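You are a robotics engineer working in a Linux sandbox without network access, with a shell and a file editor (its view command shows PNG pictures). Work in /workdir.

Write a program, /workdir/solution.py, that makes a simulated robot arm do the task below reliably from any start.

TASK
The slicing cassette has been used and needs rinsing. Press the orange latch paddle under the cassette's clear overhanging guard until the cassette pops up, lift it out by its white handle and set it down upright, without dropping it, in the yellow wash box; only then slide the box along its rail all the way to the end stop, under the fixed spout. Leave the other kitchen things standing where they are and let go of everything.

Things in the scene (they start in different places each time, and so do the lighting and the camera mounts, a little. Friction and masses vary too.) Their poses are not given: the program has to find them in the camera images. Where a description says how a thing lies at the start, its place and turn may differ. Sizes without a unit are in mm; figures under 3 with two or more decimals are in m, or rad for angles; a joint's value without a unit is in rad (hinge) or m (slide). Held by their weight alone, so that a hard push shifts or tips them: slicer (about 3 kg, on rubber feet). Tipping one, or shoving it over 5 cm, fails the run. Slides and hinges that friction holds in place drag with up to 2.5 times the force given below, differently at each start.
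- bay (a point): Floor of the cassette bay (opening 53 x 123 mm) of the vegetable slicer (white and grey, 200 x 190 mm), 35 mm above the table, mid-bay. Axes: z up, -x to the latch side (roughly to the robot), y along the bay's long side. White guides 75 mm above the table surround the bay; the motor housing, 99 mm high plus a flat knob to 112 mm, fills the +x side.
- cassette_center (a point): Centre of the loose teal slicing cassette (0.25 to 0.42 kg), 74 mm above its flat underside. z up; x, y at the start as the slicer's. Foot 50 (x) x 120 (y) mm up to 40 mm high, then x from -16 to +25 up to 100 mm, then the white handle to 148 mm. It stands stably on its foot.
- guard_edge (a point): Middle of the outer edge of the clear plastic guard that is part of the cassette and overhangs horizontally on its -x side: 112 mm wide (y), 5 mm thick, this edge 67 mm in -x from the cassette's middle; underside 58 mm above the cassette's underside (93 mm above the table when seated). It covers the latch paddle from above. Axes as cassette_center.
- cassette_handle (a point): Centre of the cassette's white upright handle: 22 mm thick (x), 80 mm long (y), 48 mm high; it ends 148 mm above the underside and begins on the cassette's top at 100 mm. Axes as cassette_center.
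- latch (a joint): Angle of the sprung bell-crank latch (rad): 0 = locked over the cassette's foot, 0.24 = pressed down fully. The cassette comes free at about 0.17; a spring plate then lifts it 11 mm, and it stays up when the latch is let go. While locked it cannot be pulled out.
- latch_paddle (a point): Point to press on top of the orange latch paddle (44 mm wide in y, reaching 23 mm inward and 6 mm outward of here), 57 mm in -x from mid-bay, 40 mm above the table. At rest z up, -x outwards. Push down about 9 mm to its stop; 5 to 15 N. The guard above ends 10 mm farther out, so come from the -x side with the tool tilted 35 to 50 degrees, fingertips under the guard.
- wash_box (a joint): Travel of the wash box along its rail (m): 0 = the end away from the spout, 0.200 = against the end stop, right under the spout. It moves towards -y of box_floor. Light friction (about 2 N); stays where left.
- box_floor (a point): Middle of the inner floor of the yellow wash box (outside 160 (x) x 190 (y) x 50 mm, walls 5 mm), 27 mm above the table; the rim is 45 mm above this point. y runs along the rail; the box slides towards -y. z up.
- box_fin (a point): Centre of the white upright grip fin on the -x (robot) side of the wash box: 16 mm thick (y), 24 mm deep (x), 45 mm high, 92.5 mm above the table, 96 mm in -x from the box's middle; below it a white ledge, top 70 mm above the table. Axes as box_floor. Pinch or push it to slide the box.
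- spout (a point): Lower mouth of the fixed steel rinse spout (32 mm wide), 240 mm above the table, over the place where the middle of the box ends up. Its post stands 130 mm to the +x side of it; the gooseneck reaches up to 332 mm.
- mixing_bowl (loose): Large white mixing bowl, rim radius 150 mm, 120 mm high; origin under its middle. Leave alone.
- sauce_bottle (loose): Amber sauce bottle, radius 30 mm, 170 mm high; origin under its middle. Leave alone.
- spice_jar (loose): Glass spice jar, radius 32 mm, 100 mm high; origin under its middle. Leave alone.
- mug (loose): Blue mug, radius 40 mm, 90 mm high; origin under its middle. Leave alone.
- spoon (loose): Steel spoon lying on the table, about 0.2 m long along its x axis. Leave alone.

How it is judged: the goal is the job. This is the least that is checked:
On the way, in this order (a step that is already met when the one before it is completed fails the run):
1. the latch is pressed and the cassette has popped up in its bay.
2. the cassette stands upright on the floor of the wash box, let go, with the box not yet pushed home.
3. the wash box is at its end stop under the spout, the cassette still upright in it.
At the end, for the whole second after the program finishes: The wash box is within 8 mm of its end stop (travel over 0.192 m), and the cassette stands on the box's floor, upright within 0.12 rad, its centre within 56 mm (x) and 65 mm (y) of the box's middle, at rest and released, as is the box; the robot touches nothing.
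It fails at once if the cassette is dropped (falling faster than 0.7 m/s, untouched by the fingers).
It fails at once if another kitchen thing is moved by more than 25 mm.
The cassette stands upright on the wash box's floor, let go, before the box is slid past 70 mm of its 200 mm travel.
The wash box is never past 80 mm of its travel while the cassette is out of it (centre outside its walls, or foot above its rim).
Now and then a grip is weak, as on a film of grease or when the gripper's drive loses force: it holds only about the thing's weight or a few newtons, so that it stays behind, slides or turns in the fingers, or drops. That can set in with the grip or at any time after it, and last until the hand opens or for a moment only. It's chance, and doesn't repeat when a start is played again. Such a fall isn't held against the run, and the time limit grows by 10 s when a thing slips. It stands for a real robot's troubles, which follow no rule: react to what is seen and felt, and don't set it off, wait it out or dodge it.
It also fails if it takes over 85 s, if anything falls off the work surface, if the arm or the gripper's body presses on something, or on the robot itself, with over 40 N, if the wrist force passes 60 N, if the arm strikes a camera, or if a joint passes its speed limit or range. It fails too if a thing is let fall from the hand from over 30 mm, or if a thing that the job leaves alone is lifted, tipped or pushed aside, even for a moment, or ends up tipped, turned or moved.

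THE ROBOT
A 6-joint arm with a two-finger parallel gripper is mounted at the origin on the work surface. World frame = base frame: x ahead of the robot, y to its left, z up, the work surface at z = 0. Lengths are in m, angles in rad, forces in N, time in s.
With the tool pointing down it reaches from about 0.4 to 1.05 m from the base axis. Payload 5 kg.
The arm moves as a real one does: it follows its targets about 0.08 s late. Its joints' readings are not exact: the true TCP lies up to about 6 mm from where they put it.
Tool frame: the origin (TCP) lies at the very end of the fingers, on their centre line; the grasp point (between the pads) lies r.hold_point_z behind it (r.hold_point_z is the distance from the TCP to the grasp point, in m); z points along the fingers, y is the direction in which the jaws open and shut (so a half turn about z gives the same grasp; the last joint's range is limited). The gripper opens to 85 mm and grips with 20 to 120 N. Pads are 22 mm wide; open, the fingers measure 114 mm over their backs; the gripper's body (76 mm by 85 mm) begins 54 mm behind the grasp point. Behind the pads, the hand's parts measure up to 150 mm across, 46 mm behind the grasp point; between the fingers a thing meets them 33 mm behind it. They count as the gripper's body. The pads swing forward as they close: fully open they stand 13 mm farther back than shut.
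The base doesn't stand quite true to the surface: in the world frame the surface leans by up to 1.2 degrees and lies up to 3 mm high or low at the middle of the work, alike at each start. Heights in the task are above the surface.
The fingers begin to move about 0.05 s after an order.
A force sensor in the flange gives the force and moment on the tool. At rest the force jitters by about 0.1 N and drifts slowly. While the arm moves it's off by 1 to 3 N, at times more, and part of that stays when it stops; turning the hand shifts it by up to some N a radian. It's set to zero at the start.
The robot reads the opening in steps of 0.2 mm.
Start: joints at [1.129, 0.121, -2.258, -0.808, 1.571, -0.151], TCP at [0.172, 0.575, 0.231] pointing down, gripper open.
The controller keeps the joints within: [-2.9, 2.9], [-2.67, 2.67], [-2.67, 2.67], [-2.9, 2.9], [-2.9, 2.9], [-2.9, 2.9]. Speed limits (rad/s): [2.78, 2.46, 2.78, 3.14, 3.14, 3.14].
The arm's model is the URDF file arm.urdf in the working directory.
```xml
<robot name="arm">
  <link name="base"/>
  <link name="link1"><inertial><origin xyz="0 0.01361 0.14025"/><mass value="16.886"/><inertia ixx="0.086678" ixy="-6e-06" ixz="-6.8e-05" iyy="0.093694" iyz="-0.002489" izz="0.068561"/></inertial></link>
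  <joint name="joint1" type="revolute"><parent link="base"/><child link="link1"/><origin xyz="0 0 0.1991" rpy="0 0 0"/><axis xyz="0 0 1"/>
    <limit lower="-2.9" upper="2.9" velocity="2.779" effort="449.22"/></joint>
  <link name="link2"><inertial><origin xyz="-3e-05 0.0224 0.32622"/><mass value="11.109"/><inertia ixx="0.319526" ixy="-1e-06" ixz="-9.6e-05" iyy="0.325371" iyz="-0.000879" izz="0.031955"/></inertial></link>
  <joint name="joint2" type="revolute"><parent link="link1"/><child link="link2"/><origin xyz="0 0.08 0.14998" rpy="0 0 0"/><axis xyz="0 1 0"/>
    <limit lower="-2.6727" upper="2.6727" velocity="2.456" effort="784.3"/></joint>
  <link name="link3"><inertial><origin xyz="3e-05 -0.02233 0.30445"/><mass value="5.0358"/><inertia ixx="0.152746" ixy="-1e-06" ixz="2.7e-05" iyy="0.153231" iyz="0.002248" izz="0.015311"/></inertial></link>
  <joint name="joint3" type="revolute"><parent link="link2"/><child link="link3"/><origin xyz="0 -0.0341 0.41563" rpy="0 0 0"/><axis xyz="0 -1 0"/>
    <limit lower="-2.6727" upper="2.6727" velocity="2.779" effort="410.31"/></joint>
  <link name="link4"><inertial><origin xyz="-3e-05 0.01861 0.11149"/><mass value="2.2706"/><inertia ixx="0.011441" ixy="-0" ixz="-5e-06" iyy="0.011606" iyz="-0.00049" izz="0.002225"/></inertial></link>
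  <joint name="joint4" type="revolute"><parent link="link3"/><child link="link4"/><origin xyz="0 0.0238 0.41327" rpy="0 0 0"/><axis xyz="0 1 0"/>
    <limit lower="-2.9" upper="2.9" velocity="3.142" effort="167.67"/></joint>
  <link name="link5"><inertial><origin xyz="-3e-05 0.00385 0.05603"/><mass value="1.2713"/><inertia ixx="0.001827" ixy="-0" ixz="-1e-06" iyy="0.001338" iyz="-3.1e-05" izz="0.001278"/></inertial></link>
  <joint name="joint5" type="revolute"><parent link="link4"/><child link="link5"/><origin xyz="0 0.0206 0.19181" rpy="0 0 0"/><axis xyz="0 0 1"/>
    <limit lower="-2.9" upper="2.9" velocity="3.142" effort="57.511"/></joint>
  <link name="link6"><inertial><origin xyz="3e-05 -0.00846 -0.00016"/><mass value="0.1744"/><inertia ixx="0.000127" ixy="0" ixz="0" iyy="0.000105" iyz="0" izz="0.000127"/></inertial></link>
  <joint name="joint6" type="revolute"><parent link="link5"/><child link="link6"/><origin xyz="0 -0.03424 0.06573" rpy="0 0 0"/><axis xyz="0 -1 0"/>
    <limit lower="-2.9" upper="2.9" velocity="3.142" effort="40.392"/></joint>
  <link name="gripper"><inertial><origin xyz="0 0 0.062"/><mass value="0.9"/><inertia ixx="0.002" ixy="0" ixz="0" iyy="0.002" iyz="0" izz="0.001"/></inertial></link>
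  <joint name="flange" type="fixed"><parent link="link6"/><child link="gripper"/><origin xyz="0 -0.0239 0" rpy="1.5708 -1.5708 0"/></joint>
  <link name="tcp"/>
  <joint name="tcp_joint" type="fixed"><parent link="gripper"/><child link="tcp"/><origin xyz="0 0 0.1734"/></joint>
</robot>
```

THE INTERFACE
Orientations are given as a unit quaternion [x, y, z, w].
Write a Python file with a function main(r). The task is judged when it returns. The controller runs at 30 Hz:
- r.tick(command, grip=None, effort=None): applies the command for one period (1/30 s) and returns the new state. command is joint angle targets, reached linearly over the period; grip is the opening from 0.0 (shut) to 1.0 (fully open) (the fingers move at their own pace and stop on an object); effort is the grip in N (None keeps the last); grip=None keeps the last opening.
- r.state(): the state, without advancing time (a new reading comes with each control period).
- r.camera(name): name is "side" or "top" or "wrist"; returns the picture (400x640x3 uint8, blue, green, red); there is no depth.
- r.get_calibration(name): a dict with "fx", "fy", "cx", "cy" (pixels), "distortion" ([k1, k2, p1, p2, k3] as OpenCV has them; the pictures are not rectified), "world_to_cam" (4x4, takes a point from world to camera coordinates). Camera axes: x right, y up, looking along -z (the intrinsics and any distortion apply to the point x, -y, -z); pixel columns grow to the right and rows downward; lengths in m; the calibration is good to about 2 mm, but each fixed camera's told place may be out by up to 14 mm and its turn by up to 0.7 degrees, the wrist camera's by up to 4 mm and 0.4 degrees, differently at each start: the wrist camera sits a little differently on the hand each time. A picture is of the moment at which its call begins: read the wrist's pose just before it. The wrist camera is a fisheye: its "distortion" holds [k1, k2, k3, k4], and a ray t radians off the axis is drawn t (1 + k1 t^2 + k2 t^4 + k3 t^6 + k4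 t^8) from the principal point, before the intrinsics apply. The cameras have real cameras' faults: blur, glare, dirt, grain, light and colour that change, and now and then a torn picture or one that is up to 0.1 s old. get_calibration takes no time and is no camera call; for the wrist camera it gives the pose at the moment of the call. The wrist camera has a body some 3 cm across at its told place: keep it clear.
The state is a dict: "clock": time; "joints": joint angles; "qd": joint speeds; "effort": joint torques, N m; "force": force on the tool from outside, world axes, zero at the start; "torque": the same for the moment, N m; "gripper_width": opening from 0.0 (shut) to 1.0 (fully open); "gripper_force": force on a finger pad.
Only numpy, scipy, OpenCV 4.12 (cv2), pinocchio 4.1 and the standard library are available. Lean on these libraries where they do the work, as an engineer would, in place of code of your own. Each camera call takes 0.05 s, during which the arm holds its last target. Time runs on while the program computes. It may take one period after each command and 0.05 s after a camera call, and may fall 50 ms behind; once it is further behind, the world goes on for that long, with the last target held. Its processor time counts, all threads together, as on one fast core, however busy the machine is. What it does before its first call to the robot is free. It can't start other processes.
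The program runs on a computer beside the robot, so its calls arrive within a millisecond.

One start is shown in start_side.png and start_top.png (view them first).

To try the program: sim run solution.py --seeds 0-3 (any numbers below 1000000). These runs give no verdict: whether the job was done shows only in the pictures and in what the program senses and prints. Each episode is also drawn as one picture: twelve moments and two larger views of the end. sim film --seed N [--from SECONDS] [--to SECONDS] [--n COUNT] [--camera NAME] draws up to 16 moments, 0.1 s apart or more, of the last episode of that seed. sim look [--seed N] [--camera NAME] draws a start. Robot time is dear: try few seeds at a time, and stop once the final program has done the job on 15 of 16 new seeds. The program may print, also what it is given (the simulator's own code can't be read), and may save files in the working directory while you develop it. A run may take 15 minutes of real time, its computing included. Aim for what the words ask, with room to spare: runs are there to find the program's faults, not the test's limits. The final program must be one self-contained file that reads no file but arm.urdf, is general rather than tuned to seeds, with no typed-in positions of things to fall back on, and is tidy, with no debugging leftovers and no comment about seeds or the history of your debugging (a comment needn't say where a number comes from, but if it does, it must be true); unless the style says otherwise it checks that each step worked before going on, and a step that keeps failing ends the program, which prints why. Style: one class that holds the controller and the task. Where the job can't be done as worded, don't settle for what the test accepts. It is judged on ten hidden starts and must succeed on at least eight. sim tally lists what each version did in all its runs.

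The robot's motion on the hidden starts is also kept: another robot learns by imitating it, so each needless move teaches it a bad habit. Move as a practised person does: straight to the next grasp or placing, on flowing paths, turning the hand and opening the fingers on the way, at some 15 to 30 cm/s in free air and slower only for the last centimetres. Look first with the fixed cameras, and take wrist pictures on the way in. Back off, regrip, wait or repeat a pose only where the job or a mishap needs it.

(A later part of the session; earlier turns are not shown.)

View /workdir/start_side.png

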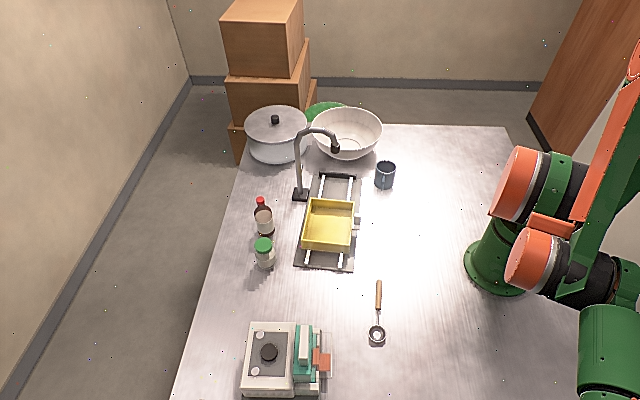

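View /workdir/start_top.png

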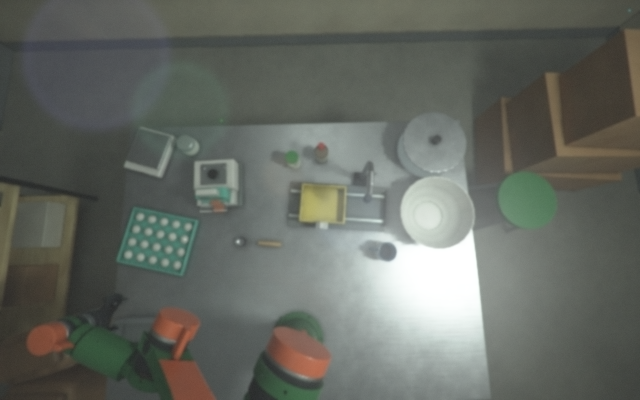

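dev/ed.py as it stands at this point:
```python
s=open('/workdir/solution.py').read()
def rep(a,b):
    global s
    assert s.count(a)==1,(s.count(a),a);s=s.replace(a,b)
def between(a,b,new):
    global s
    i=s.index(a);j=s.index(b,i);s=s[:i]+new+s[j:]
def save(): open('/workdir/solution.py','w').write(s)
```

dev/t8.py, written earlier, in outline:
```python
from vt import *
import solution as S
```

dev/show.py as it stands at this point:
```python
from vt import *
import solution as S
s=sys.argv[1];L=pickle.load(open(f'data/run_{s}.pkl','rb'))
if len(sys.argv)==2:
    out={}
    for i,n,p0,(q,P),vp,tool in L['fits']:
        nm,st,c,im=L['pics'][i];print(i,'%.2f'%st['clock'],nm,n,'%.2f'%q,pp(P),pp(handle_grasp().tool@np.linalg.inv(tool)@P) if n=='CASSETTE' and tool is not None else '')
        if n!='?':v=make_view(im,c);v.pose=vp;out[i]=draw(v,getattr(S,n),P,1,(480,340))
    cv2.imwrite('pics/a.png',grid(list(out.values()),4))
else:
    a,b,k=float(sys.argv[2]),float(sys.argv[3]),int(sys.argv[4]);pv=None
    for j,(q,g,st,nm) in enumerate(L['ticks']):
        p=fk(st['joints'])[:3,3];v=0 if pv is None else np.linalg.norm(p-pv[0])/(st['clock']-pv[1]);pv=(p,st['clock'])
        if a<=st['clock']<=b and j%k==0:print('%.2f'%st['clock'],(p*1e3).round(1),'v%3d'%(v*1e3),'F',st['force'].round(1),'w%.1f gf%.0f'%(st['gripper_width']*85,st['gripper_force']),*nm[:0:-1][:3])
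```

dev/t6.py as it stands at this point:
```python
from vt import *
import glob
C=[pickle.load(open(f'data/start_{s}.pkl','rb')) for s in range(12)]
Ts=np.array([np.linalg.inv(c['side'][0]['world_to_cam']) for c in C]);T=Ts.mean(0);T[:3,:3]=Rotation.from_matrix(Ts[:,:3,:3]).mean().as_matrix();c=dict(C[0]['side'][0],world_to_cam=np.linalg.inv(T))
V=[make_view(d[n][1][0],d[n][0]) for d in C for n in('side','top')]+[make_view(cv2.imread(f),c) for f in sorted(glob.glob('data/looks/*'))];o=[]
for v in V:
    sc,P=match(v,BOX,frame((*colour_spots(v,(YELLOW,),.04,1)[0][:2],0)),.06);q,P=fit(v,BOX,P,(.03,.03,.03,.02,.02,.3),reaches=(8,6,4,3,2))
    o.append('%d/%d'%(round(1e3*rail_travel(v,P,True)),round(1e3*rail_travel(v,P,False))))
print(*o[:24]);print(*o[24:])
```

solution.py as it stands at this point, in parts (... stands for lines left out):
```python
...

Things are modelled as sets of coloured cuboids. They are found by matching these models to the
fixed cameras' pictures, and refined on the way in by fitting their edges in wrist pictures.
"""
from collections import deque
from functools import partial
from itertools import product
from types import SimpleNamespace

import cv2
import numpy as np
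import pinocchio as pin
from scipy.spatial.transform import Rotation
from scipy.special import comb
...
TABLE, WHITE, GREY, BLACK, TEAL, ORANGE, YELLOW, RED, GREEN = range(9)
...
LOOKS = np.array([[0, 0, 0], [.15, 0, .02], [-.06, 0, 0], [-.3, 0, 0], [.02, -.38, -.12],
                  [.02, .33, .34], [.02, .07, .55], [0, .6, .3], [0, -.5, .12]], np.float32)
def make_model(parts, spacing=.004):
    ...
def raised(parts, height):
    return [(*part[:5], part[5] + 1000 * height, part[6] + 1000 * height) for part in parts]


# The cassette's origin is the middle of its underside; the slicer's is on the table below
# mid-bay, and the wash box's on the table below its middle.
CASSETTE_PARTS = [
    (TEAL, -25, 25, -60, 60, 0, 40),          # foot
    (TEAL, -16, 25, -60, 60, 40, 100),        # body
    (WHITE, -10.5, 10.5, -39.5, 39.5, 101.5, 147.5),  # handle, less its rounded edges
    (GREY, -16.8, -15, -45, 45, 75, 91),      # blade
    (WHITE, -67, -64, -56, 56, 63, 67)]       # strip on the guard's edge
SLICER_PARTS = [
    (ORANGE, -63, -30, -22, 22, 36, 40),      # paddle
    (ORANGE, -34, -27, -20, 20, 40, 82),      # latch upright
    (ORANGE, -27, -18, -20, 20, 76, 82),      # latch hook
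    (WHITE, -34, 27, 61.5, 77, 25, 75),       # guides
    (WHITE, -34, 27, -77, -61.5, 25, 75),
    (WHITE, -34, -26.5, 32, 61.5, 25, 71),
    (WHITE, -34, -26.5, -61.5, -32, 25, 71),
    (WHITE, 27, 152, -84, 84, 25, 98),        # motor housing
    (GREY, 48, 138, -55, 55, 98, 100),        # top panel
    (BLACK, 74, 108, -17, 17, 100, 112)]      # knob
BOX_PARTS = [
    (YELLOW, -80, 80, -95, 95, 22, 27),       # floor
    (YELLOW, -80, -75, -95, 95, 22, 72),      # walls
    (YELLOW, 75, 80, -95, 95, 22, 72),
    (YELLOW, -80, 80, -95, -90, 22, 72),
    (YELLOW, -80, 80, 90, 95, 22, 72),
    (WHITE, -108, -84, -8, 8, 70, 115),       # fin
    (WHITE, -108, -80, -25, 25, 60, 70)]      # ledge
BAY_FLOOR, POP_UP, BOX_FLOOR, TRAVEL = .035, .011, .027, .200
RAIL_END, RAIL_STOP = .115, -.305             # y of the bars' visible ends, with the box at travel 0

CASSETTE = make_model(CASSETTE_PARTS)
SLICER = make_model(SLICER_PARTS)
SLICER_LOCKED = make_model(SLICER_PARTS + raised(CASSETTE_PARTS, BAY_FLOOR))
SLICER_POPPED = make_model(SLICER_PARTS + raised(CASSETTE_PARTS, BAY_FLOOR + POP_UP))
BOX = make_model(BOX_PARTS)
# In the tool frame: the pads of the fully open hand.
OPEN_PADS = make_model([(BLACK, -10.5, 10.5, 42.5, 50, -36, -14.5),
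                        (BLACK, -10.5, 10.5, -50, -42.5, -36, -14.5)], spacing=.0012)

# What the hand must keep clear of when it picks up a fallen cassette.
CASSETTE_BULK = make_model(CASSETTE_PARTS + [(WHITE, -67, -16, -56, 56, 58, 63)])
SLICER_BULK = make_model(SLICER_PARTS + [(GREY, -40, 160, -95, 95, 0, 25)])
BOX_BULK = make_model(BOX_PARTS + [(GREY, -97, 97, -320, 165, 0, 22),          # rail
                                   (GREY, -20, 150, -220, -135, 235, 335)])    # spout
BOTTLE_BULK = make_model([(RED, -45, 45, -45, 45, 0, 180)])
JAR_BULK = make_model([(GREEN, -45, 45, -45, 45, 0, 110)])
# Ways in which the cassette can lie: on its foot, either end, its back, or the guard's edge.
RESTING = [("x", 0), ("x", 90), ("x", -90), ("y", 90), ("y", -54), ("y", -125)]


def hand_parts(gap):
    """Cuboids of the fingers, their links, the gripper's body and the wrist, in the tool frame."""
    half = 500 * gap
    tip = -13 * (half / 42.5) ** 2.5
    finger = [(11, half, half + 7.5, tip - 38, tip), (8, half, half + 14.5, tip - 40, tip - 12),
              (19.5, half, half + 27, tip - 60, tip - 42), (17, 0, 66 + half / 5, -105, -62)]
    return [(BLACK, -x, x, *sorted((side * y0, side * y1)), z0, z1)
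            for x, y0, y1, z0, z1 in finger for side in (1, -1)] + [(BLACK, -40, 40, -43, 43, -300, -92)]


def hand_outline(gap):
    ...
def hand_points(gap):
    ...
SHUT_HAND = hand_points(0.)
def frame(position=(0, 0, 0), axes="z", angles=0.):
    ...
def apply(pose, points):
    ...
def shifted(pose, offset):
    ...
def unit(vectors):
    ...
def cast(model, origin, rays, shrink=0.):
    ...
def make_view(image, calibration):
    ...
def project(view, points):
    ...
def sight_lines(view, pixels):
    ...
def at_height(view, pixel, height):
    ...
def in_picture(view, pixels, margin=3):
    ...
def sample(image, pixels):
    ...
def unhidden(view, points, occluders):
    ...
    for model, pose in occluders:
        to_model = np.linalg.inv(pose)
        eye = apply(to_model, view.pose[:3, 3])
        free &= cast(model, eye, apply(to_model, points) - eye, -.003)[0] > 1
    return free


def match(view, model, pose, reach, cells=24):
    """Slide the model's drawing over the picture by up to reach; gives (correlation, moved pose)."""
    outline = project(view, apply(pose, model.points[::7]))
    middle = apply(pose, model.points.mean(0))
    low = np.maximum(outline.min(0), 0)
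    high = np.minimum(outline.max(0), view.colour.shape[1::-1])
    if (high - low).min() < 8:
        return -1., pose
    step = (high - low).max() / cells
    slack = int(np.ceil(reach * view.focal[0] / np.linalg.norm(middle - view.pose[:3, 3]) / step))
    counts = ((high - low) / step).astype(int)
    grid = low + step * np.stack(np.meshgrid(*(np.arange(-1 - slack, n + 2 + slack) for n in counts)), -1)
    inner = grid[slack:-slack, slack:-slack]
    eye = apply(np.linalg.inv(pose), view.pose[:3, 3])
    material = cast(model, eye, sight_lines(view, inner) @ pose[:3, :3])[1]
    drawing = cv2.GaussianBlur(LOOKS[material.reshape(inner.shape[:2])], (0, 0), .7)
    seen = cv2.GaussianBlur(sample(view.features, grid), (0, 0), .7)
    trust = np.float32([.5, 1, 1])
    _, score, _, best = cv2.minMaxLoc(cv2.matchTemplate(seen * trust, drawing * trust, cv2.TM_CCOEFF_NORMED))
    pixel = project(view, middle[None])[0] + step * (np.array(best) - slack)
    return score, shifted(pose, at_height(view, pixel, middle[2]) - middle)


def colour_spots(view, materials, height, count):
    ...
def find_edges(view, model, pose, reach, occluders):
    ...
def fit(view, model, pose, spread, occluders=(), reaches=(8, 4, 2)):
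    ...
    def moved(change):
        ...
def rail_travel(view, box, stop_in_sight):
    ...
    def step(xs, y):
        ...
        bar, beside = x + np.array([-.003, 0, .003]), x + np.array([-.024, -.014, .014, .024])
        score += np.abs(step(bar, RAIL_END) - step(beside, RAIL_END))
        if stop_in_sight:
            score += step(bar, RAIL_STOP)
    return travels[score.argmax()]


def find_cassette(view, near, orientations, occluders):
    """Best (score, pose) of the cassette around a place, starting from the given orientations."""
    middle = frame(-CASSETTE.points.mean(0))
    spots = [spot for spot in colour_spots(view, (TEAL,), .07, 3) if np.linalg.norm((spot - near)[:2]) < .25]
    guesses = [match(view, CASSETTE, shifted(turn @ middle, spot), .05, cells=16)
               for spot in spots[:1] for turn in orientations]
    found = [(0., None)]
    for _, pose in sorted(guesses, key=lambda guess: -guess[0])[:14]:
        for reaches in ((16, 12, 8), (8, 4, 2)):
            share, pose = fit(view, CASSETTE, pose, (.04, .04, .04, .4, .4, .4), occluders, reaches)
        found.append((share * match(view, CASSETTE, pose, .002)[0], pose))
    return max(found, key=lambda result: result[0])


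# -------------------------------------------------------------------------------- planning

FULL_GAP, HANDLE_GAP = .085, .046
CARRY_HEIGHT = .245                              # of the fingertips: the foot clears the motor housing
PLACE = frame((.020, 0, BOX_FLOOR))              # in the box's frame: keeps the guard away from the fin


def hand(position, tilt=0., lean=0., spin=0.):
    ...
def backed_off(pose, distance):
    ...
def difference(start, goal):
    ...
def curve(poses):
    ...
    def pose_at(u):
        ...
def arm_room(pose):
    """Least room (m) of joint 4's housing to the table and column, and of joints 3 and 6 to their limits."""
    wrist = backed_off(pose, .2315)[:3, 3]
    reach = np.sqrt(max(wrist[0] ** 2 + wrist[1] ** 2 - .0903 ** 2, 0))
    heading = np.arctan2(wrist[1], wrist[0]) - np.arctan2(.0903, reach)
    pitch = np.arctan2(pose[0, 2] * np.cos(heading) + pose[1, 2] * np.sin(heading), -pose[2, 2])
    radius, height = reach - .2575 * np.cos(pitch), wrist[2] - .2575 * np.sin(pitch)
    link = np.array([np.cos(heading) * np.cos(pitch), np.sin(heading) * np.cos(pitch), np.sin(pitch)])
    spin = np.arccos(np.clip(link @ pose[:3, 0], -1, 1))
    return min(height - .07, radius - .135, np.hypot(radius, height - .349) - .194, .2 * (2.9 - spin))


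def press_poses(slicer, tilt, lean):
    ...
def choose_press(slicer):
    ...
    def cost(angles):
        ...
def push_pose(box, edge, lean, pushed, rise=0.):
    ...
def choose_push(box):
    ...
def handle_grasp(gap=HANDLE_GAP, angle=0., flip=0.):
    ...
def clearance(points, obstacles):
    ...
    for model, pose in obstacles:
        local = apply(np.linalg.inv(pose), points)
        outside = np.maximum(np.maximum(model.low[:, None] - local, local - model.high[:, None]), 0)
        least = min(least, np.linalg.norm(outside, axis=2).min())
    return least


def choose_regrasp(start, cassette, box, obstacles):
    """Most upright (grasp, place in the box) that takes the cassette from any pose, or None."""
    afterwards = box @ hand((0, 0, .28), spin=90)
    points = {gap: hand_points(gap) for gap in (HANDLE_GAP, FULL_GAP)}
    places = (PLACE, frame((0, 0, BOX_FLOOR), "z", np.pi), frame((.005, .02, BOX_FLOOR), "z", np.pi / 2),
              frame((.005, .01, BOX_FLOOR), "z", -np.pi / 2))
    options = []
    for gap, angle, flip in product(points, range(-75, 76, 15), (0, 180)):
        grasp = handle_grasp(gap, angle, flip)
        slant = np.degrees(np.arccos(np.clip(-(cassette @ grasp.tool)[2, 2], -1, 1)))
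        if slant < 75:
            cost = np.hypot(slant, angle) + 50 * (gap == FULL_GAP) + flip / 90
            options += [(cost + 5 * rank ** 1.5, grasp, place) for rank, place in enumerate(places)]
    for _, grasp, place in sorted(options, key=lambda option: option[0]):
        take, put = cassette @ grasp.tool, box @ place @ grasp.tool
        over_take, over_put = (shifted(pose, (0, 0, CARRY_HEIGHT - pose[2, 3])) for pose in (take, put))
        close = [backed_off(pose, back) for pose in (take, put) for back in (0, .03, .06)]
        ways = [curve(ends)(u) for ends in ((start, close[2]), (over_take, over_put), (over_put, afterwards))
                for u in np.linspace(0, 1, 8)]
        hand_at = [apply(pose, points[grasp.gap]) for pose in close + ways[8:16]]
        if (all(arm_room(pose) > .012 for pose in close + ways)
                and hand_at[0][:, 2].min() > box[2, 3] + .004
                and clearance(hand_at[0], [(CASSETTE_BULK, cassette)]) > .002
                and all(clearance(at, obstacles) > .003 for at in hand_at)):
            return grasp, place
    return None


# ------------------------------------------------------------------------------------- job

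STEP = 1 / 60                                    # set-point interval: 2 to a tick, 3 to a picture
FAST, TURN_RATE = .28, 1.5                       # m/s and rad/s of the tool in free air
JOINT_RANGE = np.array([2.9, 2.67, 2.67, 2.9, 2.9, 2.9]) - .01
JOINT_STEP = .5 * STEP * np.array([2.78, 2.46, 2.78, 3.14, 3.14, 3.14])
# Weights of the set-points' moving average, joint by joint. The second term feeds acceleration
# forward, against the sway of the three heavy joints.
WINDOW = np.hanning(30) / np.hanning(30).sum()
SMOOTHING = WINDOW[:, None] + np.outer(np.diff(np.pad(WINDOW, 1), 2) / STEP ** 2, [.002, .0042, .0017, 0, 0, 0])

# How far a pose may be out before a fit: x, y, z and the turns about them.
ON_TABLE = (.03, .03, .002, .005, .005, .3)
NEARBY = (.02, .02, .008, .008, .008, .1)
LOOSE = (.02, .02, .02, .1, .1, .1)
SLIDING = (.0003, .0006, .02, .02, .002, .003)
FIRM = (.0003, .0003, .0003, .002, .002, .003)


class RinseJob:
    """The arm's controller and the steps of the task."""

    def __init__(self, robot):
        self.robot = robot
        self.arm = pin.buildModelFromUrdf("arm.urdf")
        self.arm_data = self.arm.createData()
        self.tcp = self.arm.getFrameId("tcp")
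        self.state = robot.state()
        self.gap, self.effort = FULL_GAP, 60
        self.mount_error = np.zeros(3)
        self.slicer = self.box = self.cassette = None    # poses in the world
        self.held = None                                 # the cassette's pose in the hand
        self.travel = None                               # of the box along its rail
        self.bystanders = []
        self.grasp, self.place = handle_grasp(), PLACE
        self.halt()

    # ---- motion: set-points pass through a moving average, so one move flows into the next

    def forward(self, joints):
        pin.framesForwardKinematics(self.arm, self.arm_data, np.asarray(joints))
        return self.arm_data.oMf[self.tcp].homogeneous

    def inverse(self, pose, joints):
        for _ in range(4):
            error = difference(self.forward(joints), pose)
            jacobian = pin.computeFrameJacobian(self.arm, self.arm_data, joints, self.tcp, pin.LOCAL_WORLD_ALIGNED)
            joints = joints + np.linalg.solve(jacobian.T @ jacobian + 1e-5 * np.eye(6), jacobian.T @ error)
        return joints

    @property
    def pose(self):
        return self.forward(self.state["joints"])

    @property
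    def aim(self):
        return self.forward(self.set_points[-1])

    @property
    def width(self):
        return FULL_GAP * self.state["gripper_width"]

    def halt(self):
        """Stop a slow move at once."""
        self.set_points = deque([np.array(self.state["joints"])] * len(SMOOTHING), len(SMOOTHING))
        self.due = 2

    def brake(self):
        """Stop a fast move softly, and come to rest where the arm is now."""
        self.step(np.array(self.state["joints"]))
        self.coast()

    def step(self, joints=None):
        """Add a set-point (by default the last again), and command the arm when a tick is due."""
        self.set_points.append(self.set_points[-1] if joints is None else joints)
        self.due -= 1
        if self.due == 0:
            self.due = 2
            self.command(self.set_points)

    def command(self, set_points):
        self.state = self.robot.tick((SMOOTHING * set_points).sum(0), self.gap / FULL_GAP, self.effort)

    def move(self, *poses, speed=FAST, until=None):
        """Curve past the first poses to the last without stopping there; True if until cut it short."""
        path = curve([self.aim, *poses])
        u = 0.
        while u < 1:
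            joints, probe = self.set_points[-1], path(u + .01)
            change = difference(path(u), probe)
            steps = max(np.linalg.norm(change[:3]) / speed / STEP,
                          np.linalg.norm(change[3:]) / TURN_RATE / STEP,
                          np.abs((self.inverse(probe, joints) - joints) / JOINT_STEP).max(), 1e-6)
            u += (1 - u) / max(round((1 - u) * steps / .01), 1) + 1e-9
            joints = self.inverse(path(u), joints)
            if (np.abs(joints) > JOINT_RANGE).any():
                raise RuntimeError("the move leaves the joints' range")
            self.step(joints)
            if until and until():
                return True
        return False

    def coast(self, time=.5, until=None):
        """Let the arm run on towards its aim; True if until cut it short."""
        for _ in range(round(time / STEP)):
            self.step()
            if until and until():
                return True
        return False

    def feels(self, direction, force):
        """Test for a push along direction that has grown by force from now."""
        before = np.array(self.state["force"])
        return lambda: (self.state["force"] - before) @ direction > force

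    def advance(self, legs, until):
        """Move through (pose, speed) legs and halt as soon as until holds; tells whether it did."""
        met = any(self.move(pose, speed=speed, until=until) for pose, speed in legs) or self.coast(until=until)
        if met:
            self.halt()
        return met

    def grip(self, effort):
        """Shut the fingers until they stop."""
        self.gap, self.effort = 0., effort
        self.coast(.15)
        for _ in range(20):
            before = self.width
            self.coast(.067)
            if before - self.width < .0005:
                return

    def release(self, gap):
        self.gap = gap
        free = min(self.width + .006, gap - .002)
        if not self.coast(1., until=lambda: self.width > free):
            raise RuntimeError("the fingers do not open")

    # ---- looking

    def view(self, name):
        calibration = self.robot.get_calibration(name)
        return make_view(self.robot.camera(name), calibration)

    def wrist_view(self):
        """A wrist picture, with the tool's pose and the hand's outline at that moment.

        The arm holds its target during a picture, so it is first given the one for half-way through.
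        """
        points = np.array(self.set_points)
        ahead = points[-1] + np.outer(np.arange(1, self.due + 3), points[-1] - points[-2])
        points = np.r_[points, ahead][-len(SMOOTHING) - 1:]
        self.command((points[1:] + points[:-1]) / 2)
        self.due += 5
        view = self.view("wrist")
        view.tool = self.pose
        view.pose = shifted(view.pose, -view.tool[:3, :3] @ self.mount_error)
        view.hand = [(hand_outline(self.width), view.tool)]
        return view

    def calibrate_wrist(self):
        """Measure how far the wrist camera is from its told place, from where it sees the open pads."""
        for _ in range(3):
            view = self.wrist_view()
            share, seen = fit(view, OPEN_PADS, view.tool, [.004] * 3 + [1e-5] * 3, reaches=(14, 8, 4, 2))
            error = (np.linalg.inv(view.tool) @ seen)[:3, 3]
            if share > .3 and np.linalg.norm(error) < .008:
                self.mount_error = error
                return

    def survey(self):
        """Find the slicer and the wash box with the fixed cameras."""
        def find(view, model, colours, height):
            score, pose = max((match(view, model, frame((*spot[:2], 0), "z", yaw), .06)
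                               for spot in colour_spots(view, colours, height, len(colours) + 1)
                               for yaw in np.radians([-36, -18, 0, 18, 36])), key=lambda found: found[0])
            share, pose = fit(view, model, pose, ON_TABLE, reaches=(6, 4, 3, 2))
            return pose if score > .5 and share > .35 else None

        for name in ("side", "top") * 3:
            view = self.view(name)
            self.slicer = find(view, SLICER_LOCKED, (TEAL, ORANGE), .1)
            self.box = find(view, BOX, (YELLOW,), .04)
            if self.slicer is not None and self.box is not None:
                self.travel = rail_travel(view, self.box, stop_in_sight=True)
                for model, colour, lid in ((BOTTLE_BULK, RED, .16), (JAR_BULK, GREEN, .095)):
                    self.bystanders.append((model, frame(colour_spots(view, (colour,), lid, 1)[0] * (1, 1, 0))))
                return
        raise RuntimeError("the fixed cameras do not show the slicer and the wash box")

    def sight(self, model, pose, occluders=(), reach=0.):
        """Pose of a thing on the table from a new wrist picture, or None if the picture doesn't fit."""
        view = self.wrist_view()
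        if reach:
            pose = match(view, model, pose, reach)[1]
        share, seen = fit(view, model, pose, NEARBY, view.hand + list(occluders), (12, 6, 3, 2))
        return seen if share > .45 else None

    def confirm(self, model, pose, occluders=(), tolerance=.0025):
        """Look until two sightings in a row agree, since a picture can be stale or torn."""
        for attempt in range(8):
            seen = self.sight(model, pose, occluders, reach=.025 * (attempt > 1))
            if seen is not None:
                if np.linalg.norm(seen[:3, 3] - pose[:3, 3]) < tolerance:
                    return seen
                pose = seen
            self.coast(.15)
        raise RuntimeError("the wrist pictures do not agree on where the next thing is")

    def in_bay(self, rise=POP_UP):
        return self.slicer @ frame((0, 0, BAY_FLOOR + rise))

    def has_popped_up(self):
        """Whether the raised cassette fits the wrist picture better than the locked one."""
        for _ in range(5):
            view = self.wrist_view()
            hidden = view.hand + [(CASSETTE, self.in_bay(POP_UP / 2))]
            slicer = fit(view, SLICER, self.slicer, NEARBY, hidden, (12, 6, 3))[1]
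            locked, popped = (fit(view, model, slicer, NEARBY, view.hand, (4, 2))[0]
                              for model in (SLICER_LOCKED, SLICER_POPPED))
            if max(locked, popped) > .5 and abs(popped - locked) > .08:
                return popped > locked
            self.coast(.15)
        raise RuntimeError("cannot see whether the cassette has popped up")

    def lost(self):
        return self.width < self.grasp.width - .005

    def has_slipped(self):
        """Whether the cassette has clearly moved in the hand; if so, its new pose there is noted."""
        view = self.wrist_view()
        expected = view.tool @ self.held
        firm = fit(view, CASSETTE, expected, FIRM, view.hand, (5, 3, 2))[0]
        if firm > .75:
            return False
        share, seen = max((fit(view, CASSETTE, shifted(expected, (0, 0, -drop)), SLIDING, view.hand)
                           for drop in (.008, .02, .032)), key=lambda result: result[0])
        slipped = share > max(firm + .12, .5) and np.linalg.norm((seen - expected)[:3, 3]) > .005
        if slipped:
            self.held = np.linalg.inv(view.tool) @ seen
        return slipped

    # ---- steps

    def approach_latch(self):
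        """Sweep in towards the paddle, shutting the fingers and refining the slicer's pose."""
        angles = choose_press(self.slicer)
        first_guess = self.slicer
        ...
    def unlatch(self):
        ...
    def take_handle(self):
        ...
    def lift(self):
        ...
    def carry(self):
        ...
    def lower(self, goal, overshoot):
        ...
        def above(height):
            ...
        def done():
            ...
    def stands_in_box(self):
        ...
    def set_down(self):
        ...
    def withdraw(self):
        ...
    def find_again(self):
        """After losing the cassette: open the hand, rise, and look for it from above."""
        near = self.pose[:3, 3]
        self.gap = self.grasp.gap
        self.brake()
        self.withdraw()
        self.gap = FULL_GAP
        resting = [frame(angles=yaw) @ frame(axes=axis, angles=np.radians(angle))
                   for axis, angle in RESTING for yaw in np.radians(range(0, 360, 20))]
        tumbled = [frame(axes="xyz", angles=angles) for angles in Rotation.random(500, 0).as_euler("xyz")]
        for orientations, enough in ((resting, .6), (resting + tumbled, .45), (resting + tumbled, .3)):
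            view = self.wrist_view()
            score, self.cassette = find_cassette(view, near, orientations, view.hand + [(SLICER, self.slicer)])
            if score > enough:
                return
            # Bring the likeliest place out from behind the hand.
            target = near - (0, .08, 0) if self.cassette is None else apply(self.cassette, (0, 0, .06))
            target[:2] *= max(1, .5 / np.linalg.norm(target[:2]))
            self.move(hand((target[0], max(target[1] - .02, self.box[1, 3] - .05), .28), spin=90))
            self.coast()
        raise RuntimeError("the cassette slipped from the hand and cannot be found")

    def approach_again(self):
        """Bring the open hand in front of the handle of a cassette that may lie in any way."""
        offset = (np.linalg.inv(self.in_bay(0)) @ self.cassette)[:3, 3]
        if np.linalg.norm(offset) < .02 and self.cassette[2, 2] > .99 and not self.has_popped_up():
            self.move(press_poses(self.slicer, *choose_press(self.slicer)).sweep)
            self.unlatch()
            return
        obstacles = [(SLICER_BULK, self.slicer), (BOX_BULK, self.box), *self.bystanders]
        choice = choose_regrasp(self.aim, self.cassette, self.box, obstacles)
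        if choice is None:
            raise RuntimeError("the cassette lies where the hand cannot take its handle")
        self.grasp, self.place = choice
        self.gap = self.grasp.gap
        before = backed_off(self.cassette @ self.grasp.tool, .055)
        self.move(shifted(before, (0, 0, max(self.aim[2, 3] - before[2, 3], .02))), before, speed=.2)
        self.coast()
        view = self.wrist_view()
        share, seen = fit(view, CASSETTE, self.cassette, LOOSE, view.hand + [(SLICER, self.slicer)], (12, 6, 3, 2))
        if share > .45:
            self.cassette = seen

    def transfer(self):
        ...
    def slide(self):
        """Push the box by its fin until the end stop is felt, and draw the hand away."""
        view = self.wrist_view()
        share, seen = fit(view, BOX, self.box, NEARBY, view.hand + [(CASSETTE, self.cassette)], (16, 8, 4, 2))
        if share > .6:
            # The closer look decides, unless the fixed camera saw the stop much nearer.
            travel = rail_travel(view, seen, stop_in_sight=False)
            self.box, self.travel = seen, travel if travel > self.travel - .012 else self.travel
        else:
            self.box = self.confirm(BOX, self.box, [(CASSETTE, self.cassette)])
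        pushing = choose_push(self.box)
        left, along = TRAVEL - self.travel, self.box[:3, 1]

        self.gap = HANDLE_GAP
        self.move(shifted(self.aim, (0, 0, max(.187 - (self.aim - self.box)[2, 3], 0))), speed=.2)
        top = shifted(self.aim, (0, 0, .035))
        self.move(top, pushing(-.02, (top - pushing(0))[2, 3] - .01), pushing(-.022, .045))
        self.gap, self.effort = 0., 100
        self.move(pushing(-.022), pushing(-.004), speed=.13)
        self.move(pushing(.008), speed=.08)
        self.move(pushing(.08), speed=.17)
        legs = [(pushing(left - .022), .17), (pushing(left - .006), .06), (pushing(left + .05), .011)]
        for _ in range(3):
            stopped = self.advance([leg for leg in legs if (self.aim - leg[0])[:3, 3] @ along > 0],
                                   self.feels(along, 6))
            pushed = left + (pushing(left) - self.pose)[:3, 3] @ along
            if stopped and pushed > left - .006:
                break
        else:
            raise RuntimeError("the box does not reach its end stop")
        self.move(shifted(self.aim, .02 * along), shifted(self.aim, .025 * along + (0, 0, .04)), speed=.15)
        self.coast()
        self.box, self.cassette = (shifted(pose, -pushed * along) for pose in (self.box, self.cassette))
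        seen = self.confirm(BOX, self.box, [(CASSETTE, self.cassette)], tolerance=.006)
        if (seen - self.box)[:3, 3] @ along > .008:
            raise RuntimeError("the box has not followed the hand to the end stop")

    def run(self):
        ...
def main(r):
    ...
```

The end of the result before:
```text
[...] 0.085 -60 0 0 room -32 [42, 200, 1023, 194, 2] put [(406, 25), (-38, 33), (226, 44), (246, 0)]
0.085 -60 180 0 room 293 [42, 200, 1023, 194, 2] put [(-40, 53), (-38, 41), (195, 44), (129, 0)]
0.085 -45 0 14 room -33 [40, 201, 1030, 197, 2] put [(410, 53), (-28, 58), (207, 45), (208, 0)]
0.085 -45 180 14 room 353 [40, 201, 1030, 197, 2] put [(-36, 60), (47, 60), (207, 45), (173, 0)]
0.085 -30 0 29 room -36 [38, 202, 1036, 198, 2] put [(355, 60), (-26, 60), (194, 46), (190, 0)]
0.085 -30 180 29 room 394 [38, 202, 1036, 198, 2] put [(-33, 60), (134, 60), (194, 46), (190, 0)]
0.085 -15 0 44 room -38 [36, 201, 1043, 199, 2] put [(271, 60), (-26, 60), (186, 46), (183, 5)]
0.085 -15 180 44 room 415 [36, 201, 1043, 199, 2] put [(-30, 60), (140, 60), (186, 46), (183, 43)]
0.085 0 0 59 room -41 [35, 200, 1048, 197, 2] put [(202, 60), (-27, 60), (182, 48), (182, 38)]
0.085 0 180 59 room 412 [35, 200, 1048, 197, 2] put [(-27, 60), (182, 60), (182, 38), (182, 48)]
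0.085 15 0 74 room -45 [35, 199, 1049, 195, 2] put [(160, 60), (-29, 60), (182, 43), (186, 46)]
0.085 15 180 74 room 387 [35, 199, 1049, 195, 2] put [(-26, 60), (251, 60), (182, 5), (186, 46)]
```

```bash
cd /workdir/dev; python3 - <<'E'
from ed import *
rep('''    """Least room (m) of joint 4's housing to the table and column, and of joints 3 and 6 to their limits."""''','''    """Least room (m) the arm has in a tool pose.

    That is of joint 4's housing to the table and the column, of the elbow to being folded or
    straight, and of the wrist joints to their limits (at 0.2 m a radian).
    """''')
rep("    return min(height - .07, radius - .135, np.hypot(radius, height - .349) - .194, .2 * (2.9 - spin))",'''    roll = np.arcsin(np.clip(pose[1, 2] * np.cos(heading) - pose[0, 2] * np.sin(heading), -1, 1))
    span = np.hypot(radius, height - .349)
    return min(height - .07, radius - .135, span - .194, .82 - span, .2 * (1.32 - abs(roll)), .2 * (2.9 - spin))''')
rep("""            if (np.abs(joints) > JOINT_RANGE).any():
                raise RuntimeError("the move leaves the joints' range")""","""            if (np.abs(joints) > JOINT_RANGE).any() or (np.abs(joints - self.set_points[-1]) > 2 * JOINT_STEP).any():
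                raise RuntimeError("the move leaves the arm's reach")""")
between("BOTTLE_BULK =","# Ways in which","""BOTTLE = make_model([(GREY, -26, 26, -26, 26, 0, 125), (WHITE, -27, 27, -27, 27, 30, 90),
                     (RED, -13, 13, -13, 13, 135, 170)])
JAR = make_model([(WHITE, -28, 28, -28, 28, 0, 82), (GREEN, -29, 29, -29, 29, 82, 100)])
""")
between("                for model, colour, lid in","                return\n        raise RuntimeError(\"the fixed","                self.overview = view\n")
rep("        self.bystanders = []\n","        self.overview = None                             # the fixed camera's picture of the start\n")
rep("""        obstacles = [(SLICER_BULK, self.slicer), (BOX_BULK, self.box), *self.bystanders]
        choice = choose_regrasp(self.aim, self.cassette, self.box, obstacles)
""","""        choice = choose_regrasp(self.aim, self.cassette, self.slicer, self.box, find_bystanders(self.overview))
""")
rep("def choose_regrasp(start, cassette, box, obstacles):","def choose_regrasp(start, cassette, slicer, box, bystanders):")
rep("and all(clearance(at, obstacles) > .003 for at in hand_at)):","""and all(clearance(at, [(SLICER_BULK, slicer), (BOX_BULK, box)]) > .003
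                        and clearance(at, bystanders) > .02 for at in hand_at)):""")
rep("def match(view, model, pose, reach, cells=24):\n    \"\"\"Slide the model's drawing over the picture by up to reach; gives (correlation, moved pose).\"\"\"",'''def match(view, model, pose, reach, cells=24, border=1, trust=(.5, 1, 1)):
    """Slide the model's drawing over the picture by up to reach; gives (correlation, moved pose).

    The drawing is cells wide plus a border, and trust weighs the three colour features.
    """''')
rep("np.arange(-1 - slack, n + 2 + slack) for n in counts","np.arange(-rim, n + 1 + rim) for n in counts")
rep("    counts = ((high - low) / step).astype(int)\n","    counts, rim = ((high - low) / step).astype(int), border + slack\n")
rep("np.float32([.5, 1, 1])","np.float32(trust)")
between("def find_cassette","# -------------------------------------------------------------------------------- planning",'''def find_bystanders(view):
    """The bottle and the jar, as (model, pose) pairs."""
    found = []
    for model, colour in ((BOTTLE, RED), (JAR, GREEN)):
        spots = colour_spots(view, (colour,), model.high[:, 2].max() - .01, 8)
        found.append((model, best_of(match(view, model, frame((*spot[:2], 0)), .03, 16, 3) for spot in spots)[1]))
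    return found


def find_cassette(view, near, orientations, occluders):
    """Best (score, pose) of the cassette around a place, starting from the given orientations."""
    spots = [spot for spot in colour_spots(view, (TEAL,), .08, 12) if np.linalg.norm((spot - near)[:2]) < .22]
    compare = partial(match, view, CASSETTE, cells=14, border=5, trust=(.4, 1, .1))
    middle = frame((0, 0, -.05))
    guesses = [compare(shifted(turn @ middle, spot), .055) for spot in spots[:1] for turn in orientations]
    found = [(0., None)]
    for _, pose in sorted(guesses, key=itemgetter(0))[-20:]:
        for reaches in ((20, 14, 10), (8, 4, 2)):
            share, pose = fit(view, CASSETTE, pose, (.04, .04, .04, .4, .4, .4), occluders, reaches)
        if -.02 < apply(pose, CASSETTE.points)[:, 2].min() < .12:
            found.append((share * compare(pose, .002)[0], pose))
    return best_of(found)


''')
rep("def unit(","def best_of(results):\n    return max(results, key=itemgetter(0))\n\n\ndef unit(")
rep("from types import","from operator import itemgetter\nfrom types import")
rep("""max((match(view, model, frame((*spot[:2], 0), "z", yaw), .06)
                               for spot in colour_spots(view, colours, height, len(colours) + 1)
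                               for yaw in np.radians([-36, -18, 0, 18, 36])), key=lambda found: found[0])""","""best_of(match(view, model, frame((*spot[:2], 0), "z", yaw), .06)
                                  for spot in colour_spots(view, colours, height, len(colours) + 1)
                                  for yaw in np.radians([-36, -18, 0, 18, 36]))""")
between("# Ways in which","\n\ndef hand_parts",'''# Ways in which the cassette can lie: on its foot, an end, its back or the guard, or propped on a rim.
RESTING = [("x", 0), ("x", 90), ("x", -90), ("y", 90), ("y", -54), ("y", -125), ("x", 30), ("x", -30), ("y", 45)]
''')
between("        share, seen = max((fit(view, CASSETTE, shifted","    # ---- steps",'''        share, seen = best_of(fit(view, CASSETTE, shifted(expected, (0, 0, -drop)), SLIDING, view.hand)
                              for drop in (.008, .02, .032))
        moved = (seen - expected)[:3, 3]
        if share < max(firm + .12, .5) or moved[2] > .002:
            return False
        self.held = np.linalg.inv(view.tool) @ seen
        return np.linalg.norm(moved) > .007

''')
rep("Whether the cassette has clearly moved in the hand; if so, its new pose there is noted.","Note where the cassette now is in the hand, and tell whether it has clearly moved there.")
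rep("pushing(left + .05), .011","pushing(TRAVEL + .012), .011")
rep("((resting, .6), (resting + tumbled, .45), (resting + tumbled, .3))","((resting, .62), (resting + tumbled, .52), (resting + tumbled, .4))")
save()
E
cd ..; sed -i 's/    by_=\[(m,frame.*V=\[\]/    by_=find_bystanders(v0);V=[]/' dev/t8.py; cat > dev/t9.py <<'E'
from t8 import *
import glob
resting=[frame(angles=yaw)@frame(axes=a,angles=np.radians(g)) for a,g in RESTING for yaw in np.radians(range(0,360,20))]
for s in sys.argv[1:]:
    L,sl,box,by,V=load(s)
    for v,_ in V:
        t=time.process_time();sc,C=find_cassette(v,v.tool[:3,3],resting,v.hand+[(SLICER,sl)]);ch=choose_regrasp(v.tool,C,sl,box,by)
        print(s,round(sc,2),pp(C),ch and (pp(ch[0].tool),ch[0].gap,pp(ch[1])[5]),round(time.process_time()-t,2))
out=[]
for s in range(12):
    d=pickle.load(open(f'data/start_{s}.pkl','rb'));print(s,[[pp(b[1])[:2].astype(int).tolist() for b in find_bystanders(make_view(d[n][1][0],d[n][0]))] for n in('side','top')])
E
OMP_NUM_THREADS=1 python3 dev/t9.py 1 2 3 4 5; python3 dev/show.py 2 3 5 2;  python3 dev/show.py 2 11.5 17 4
```

```text
1 0.68 [531.5  89.5  -5.1  -0.1  -0.5  34.5] (array([  0.,  -0., 108., 180.,   0., -90.]), 0.046, np.float64(0.0)) 0.4
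2 0.84 [508.6 169.   12.   53.2 -12.   80.7] (array([-12.7,  -0. , 114.3, 180. , -45. ,   0. ]), 0.085, np.float64(0.0)) 0.45
3 0.79 [532.9  57.7  65.  -91.4  16.9   0.3] None 0.45
4 0.6 [673.6  21.7  51.9  28.9   0.5   1.9] (array([  0. ,  -3.6, 113.7, 165. ,   0. , -90. ]), 0.046, np.float64(0.0)) 0.39
4 0.67 [673.2  22.   53.4  28.6   0.8   1.8] (array([  0. ,  -3.6, 113.7, 165. ,   0. , -90. ]), 0.046, np.float64(0.0)) 0.38
4 0.72 [673.6  21.6  52.5  28.8   0.4   2. ] (array([  0. ,  -3.6, 113.7, 165. ,   0. , -90. ]), 0.046, np.float64(0.0)) 0.39
5 0.83 [623.5 280.7  89.1 -31.6  52.3  37.3] (array([  9. ,  -0. , 111.4, 180. ,  30. ,   0. ]), 0.085, np.float64(0.0)) 0.43
0 [[[771, -51], [761, 142]], [[787, -64], [783, 134]]]
1 [[[576, 281], [809, 19]], [[759, -56], [802, 38]]]
2 [[[861, -13], [769, 9]], [[863, -29], [768, -8]]]
3 [[[776, 59], [675, -20]], [[522, 241], [673, -31]]]
4 [[[811, -75], [800, 96]], [[801, -83], [794, 91]]]
5 [[[814, -92], [838, 31]], [[807, -91], [836, 24]]]
6 [[[721, -35], [735, 106]], [[719, -37], [727, 93]]]
7 [[[794, -68], [741, 76]], [[783, -69], [738, 68]]]
8 [[[733, 39], [768, -95]], [[742, 42], [770, -86]]]
9 [[[754, -54], [766, 75]], [[762, -76], [787, 59]]]
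10 [[[809, 76], [481, 480]], [[807, 51], [799, -57]]]
11 [[[802, 57], [821, -88]], [[773, 62], [791, -74]]]
3.02 [586.4 167.2  45.3] v 88 F [-1.6 -2.3 -1.5] w0.0 gf0 unlatch:778 advance:629 <genexpr>:629
3.08 [590.3 170.8  43.6] v 83 F [-1.2 -1.8 -1.3] w0.0 gf0 unlatch:778 advance:629 <genexpr>:629
3.15 [594.7 174.   43.4] v 79 F [-0.5 -1.8 -0.3] w0.0 gf0 unlatch:778 advance:629 <genexpr>:629
3.22 [598.4 176.5  43.3] v 62 F [-1.3 -2.4 -0.7] w0.0 gf0 unlatch:778 advance:629 <genexpr>:629
3.28 [600.8 178.2  41.7] v 48 F [-0.9 -1.6 -0.9] w0.0 gf0 unlatch:778 advance:629 <genexpr>:629
3.35 [602.1 179.1  38.9] v 50 F [-0.4 -2.1 -0.3] w0.0 gf0 unlatch:778 advance:629 <genexpr>:629
3.42 [602.4 179.6  35.5] v 51 F [-1.  -1.7 -0.9] w0.0 gf0 unlatch:778 advance:629 <genexpr>:629
3.48 [602.3 179.9  32.3] v 45 F [-1.  -3.2  4.5] w0.0 gf2 unlatch:778 advance:629 <genexpr>:629
3.55 [602.1 179.8  29.9] v 32 F [-1.9 -4.6  5.4] w0.0 gf3 unlatch:778 advance:629 <genexpr>:629
3.62 [602.  179.8  28.2] v 23 F [-2.8 -5.8  5.8] w0.0 gf3 unlatch:778 advance:629 <genexpr>:629
3.68 [601.9 179.8  26.8] v 20 F [-3.8 -6.8  5.8] w0.0 gf4 unlatch:778 advance:629 <genexpr>:629
3.75 [602.  179.7  25.5] v 19 F [-5.4 -6.4  5.2] w0.0 gf4 unlatch:778 advance:629 <genexpr>:629
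3.82 [602.  179.7  24.1] v 20 F [-6.  -6.6  5.5] w0.0 gf4 unlatch:778 advance:629 coast:617
3.88 [602.1 179.7  23. ] v 15 F [-8.  -9.3 15.4] w-0.0 gf9 unlatch:778 advance:629 coast:617
3.95 [602.3 179.7  22.4] v  8 F [-12.8 -12.1  24.7] w-0.0 gf15 unlatch:780 move:609
4.02 [602.4 179.7  22.3] v  2 F [-13.6 -12.4  23.3] w-0.0 gf15 unlatch:780 move:609
4.08 [602.6 179.7  23.1] v 13 F [-14.6 -11.4  11.1] w-0.0 gf9 unlatch:780 move:609
4.15 [602.5 179.6  24.1] v 16 F [-11.3  -8.    4.2] w-0.0 gf5 unlatch:780 move:609
4.22 [602.  179.5  26.1] v 35 F [-3.8 -3.6  3.2] w-0.0 gf3 unlatch:781 move:609
4.28 [601.  179.   29.6] v 62 F [-0.4 -1.  -1.5] w-0.0 gf0 unlatch:781 move:609
4.35 [599.1 177.9  35.4] v103 F [-1.5 -1.3 -2. ] w0.0 gf0 unlatch:781 move:609
4.42 [596.5 176.2  43.2] v131 F [-2.5 -1.8 -1.2] w0.0 gf0 unlatch:781 move:609
4.48 [592.8 173.3  50.6] v131 F [-2.1 -1.  -0.5] w0.0 gf0 unlatch:781 move:609
4.55 [588.  169.9  56.8] v126 F [-1.2 -1.3 -1.2] w0.0 gf0 unlatch:781 move:609
4.62 [582.6 166.6  62.4] v127 F [-1.1 -2.2 -0.2] w0.0 gf0 unlatch:781 move:609
4.68 [578.  163.6  69.4] v135 F [-1.9 -2.4 -0.4] w0.0 gf0 unlatch:781 move:609
4.75 [575.5 161.6  78.9] v156 F [-1.2 -1.7 -1.4] w0.0 gf0 unlatch:781 move:609
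4.82 [574.9 160.4  89.9] v167 F [-0.4 -0.5 -0.8] w0.0 gf0 unlatch:781 move:609
4.88 [575.3 159.9 100.7] v158 F [ 0.5 -2.2  1.3] w0.0 gf0 unlatch:782 has_popped_up:727
5.00 [576.4 160.3 119.9] v207 F [-1.2 -1.4 -0.1] w1.5 gf0 unlatch:790 move:609
11.60 [481.9  64.3 121.3] v 40 F [-0.2 -0.2 -0. ] w85.0 gf0 transfer:933 lift:810 take_handle:799
11.73 [481.1  65.2 115.4] v 45 F [0.3 0.2 0. ] w85.0 gf0 transfer:933 lift:810 take_handle:799
11.87 [480.8  65.8 110.5] v 31 F [ 0.3 -0.5  0.1] w85.0 gf0 transfer:933 lift:810 take_handle:799
12.00 [481.3  66.4 107.2] v 24 F [ 0.4 -0.7  0.4] w85.0 gf0 transfer:933 lift:810 take_handle:799
12.13 [481.7  66.9 103.8] v 27 F [ 0.2 -0.  -0.6] w85.0 gf0 transfer:933 lift:810 take_handle:799
12.27 [481.8  67.5  99.7] v 31 F [ 0.4 -0.9  0.1] w85.0 gf0 transfer:933 lift:810 take_handle:799
12.40 [481.9  68.1  95.6] v 30 F [ 0.  -0.2  0.4] w85.0 gf0 transfer:933 lift:810 take_handle:799
12.53 [482.   68.7  91.7] v 29 F [ 0.  -0.7 -0.1] w85.0 gf0 transfer:933 lift:810 take_handle:799
12.67 [482.2  69.3  87.8] v 29 F [-0.1 -0.8  0.4] w85.0 gf0 transfer:933 lift:810 take_handle:799
12.80 [482.3  69.9  83.9] v 30 F [ 0.  -0.1  0. ] w85.0 gf0 transfer:933 lift:810 take_handle:799
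12.93 [482.4  70.5  79.9] v 30 F [-0.  -0.8  0.2] w85.0 gf0 transfer:933 lift:810 take_handle:799
13.07 [482.6  71.1  76. ] v 29 F [ 0.5 -0.3 -0.3] w85.0 gf0 transfer:933 lift:810 take_handle:799
13.20 [482.9  71.6  72.7] v 22 F [-0.2 -0.4 -0.2] w85.0 gf0 transfer:933 lift:810 take_handle:799
13.33 [483.   72.   70.5] v 13 F [ 0.1 -0.4 -0.2] w83.7 gf0 transfer:933 lift:810 take_handle:803
13.47 [483.9  72.   70.7] v  2 F [-0.8 -0.1 15.3] w78.1 gf104 transfer:933 lift:810 take_handle:803
13.60 [483.9  72.   70.7] v  0 F [-0.5 -0.7  5.3] w78.1 gf107 transfer:933 lift:815 move:609
13.73 [484.7  71.9  73.2] v 37 F [-0.1 -0.  -1.7] w79.4 gf14 transfer:933 lift:815 move:609
13.87 [484.6  71.8  80.9] v 69 F [-0.1 -0.5 -4. ] w77.9 gf112 transfer:933 lift:815 move:609
14.05 [483.7  72.   99.4] v118 F [ 1.  -0.1 -0.2] w77.9 gf112 transfer:933 lift:820 brake:582
14.18 [483.3  72.1 101.2] v 16 F [ 0.2 -0.4 -2.5] w77.9 gf112 transfer:933 lift:820 brake:582
14.32 [485.7  71.8  96.6] v 55 F [ 0.9  0.6 -1.5] w77.9 gf112 transfer:933 lift:820 brake:582
14.45 [482.1  72.2  84.1] v115 F [ 0.2 -0.5 -3.3] w77.9 gf112 transfer:933 lift:821 has_slipped:742
14.63 [481.3  72.3  82.2] v 42 F [ 0.  -0.2 -2.4] w77.9 gf112 transfer:933 lift:822 lower:854
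14.77 [484.2  72.1  86. ] v 22 F [-0.2  0.2 -2.4] w77.9 gf112 transfer:933 lift:822 lower:854
14.90 [484.7  72.4  84.4] v 28 F [ 0.1 -0.3 -2.4] w77.9 gf112 transfer:933 lift:822 lower:854
15.03 [482.8  72.9  79.5] v 37 F [-0.5 -0.5 -2.5] w77.9 gf112 transfer:933 lift:822 lower:854
15.17 [482.5  73.   77.5] v  6 F [-1.6 -0.5  2.6] w77.9 gf113 transfer:933 lift:824 release:647
15.30 [482.3  73.   77.1] v  1 F [ 0.  -0.1 -0.1] w85.0 gf0 transfer:933 lift:810 take_handle:799
15.43 [482.4  73.   77.3] v  1 F [ 0.2 -0.3  0.4] w85.0 gf0 transfer:933 lift:810 take_handle:799
15.57 [482.4  73.   76.5] v  9 F [-0.3  0.3  0.9] w85.0 gf0 transfer:933 lift:810 take_handle:799
15.70 [482.8  73.   73.9] v 23 F [ 0.2 -0.5  0.6] w85.0 gf0 transfer:933 lift:810 take_handle:799
15.83 [482.7  72.7  70.6] v 25 F [0.  0.2 0.1] w85.0 gf0 transfer:933 lift:810 take_handle:803
15.97 [483.4  72.3  70. ] v 14 F [-0.1  1.  15.6] w77.9 gf103 transfer:933 lift:810 take_handle:803
16.10 [483.6  72.3  70. ] v  0 F [-0.5  1.4 14.7] w77.9 gf103 transfer:933 lift:815 move:609
16.23 [484.   72.2  71.5] v 24 F [ 0.7 -1.  -2.7] w77.7 gf108 transfer:933 lift:815 move:609
16.37 [484.6  72.1  78. ] v 62 F [ 0.4 -0.5 -2.8] w77.7 gf108 transfer:933 lift:815 move:609
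16.55 [482.9  72.2  95.3] v111 F [-0.  -0.9 -2.5] w77.7 gf108 transfer:933 lift:820 brake:582
16.68 [483.1  72.2 101.4] v 11 F [-0.3 -0.7 -2.9] w77.7 gf108 transfer:933 lift:820 brake:582
16.82 [485.1  72.   98. ] v 44 F [-0.5 -0.8 -1.5] w77.7 gf108 transfer:933 lift:820 brake:582
16.95 [483.5  72.1  87.1] v112 F [ 1.  -0.8 -2.2] w77.7 gf108 transfer:933 lift:820 brake:582
```

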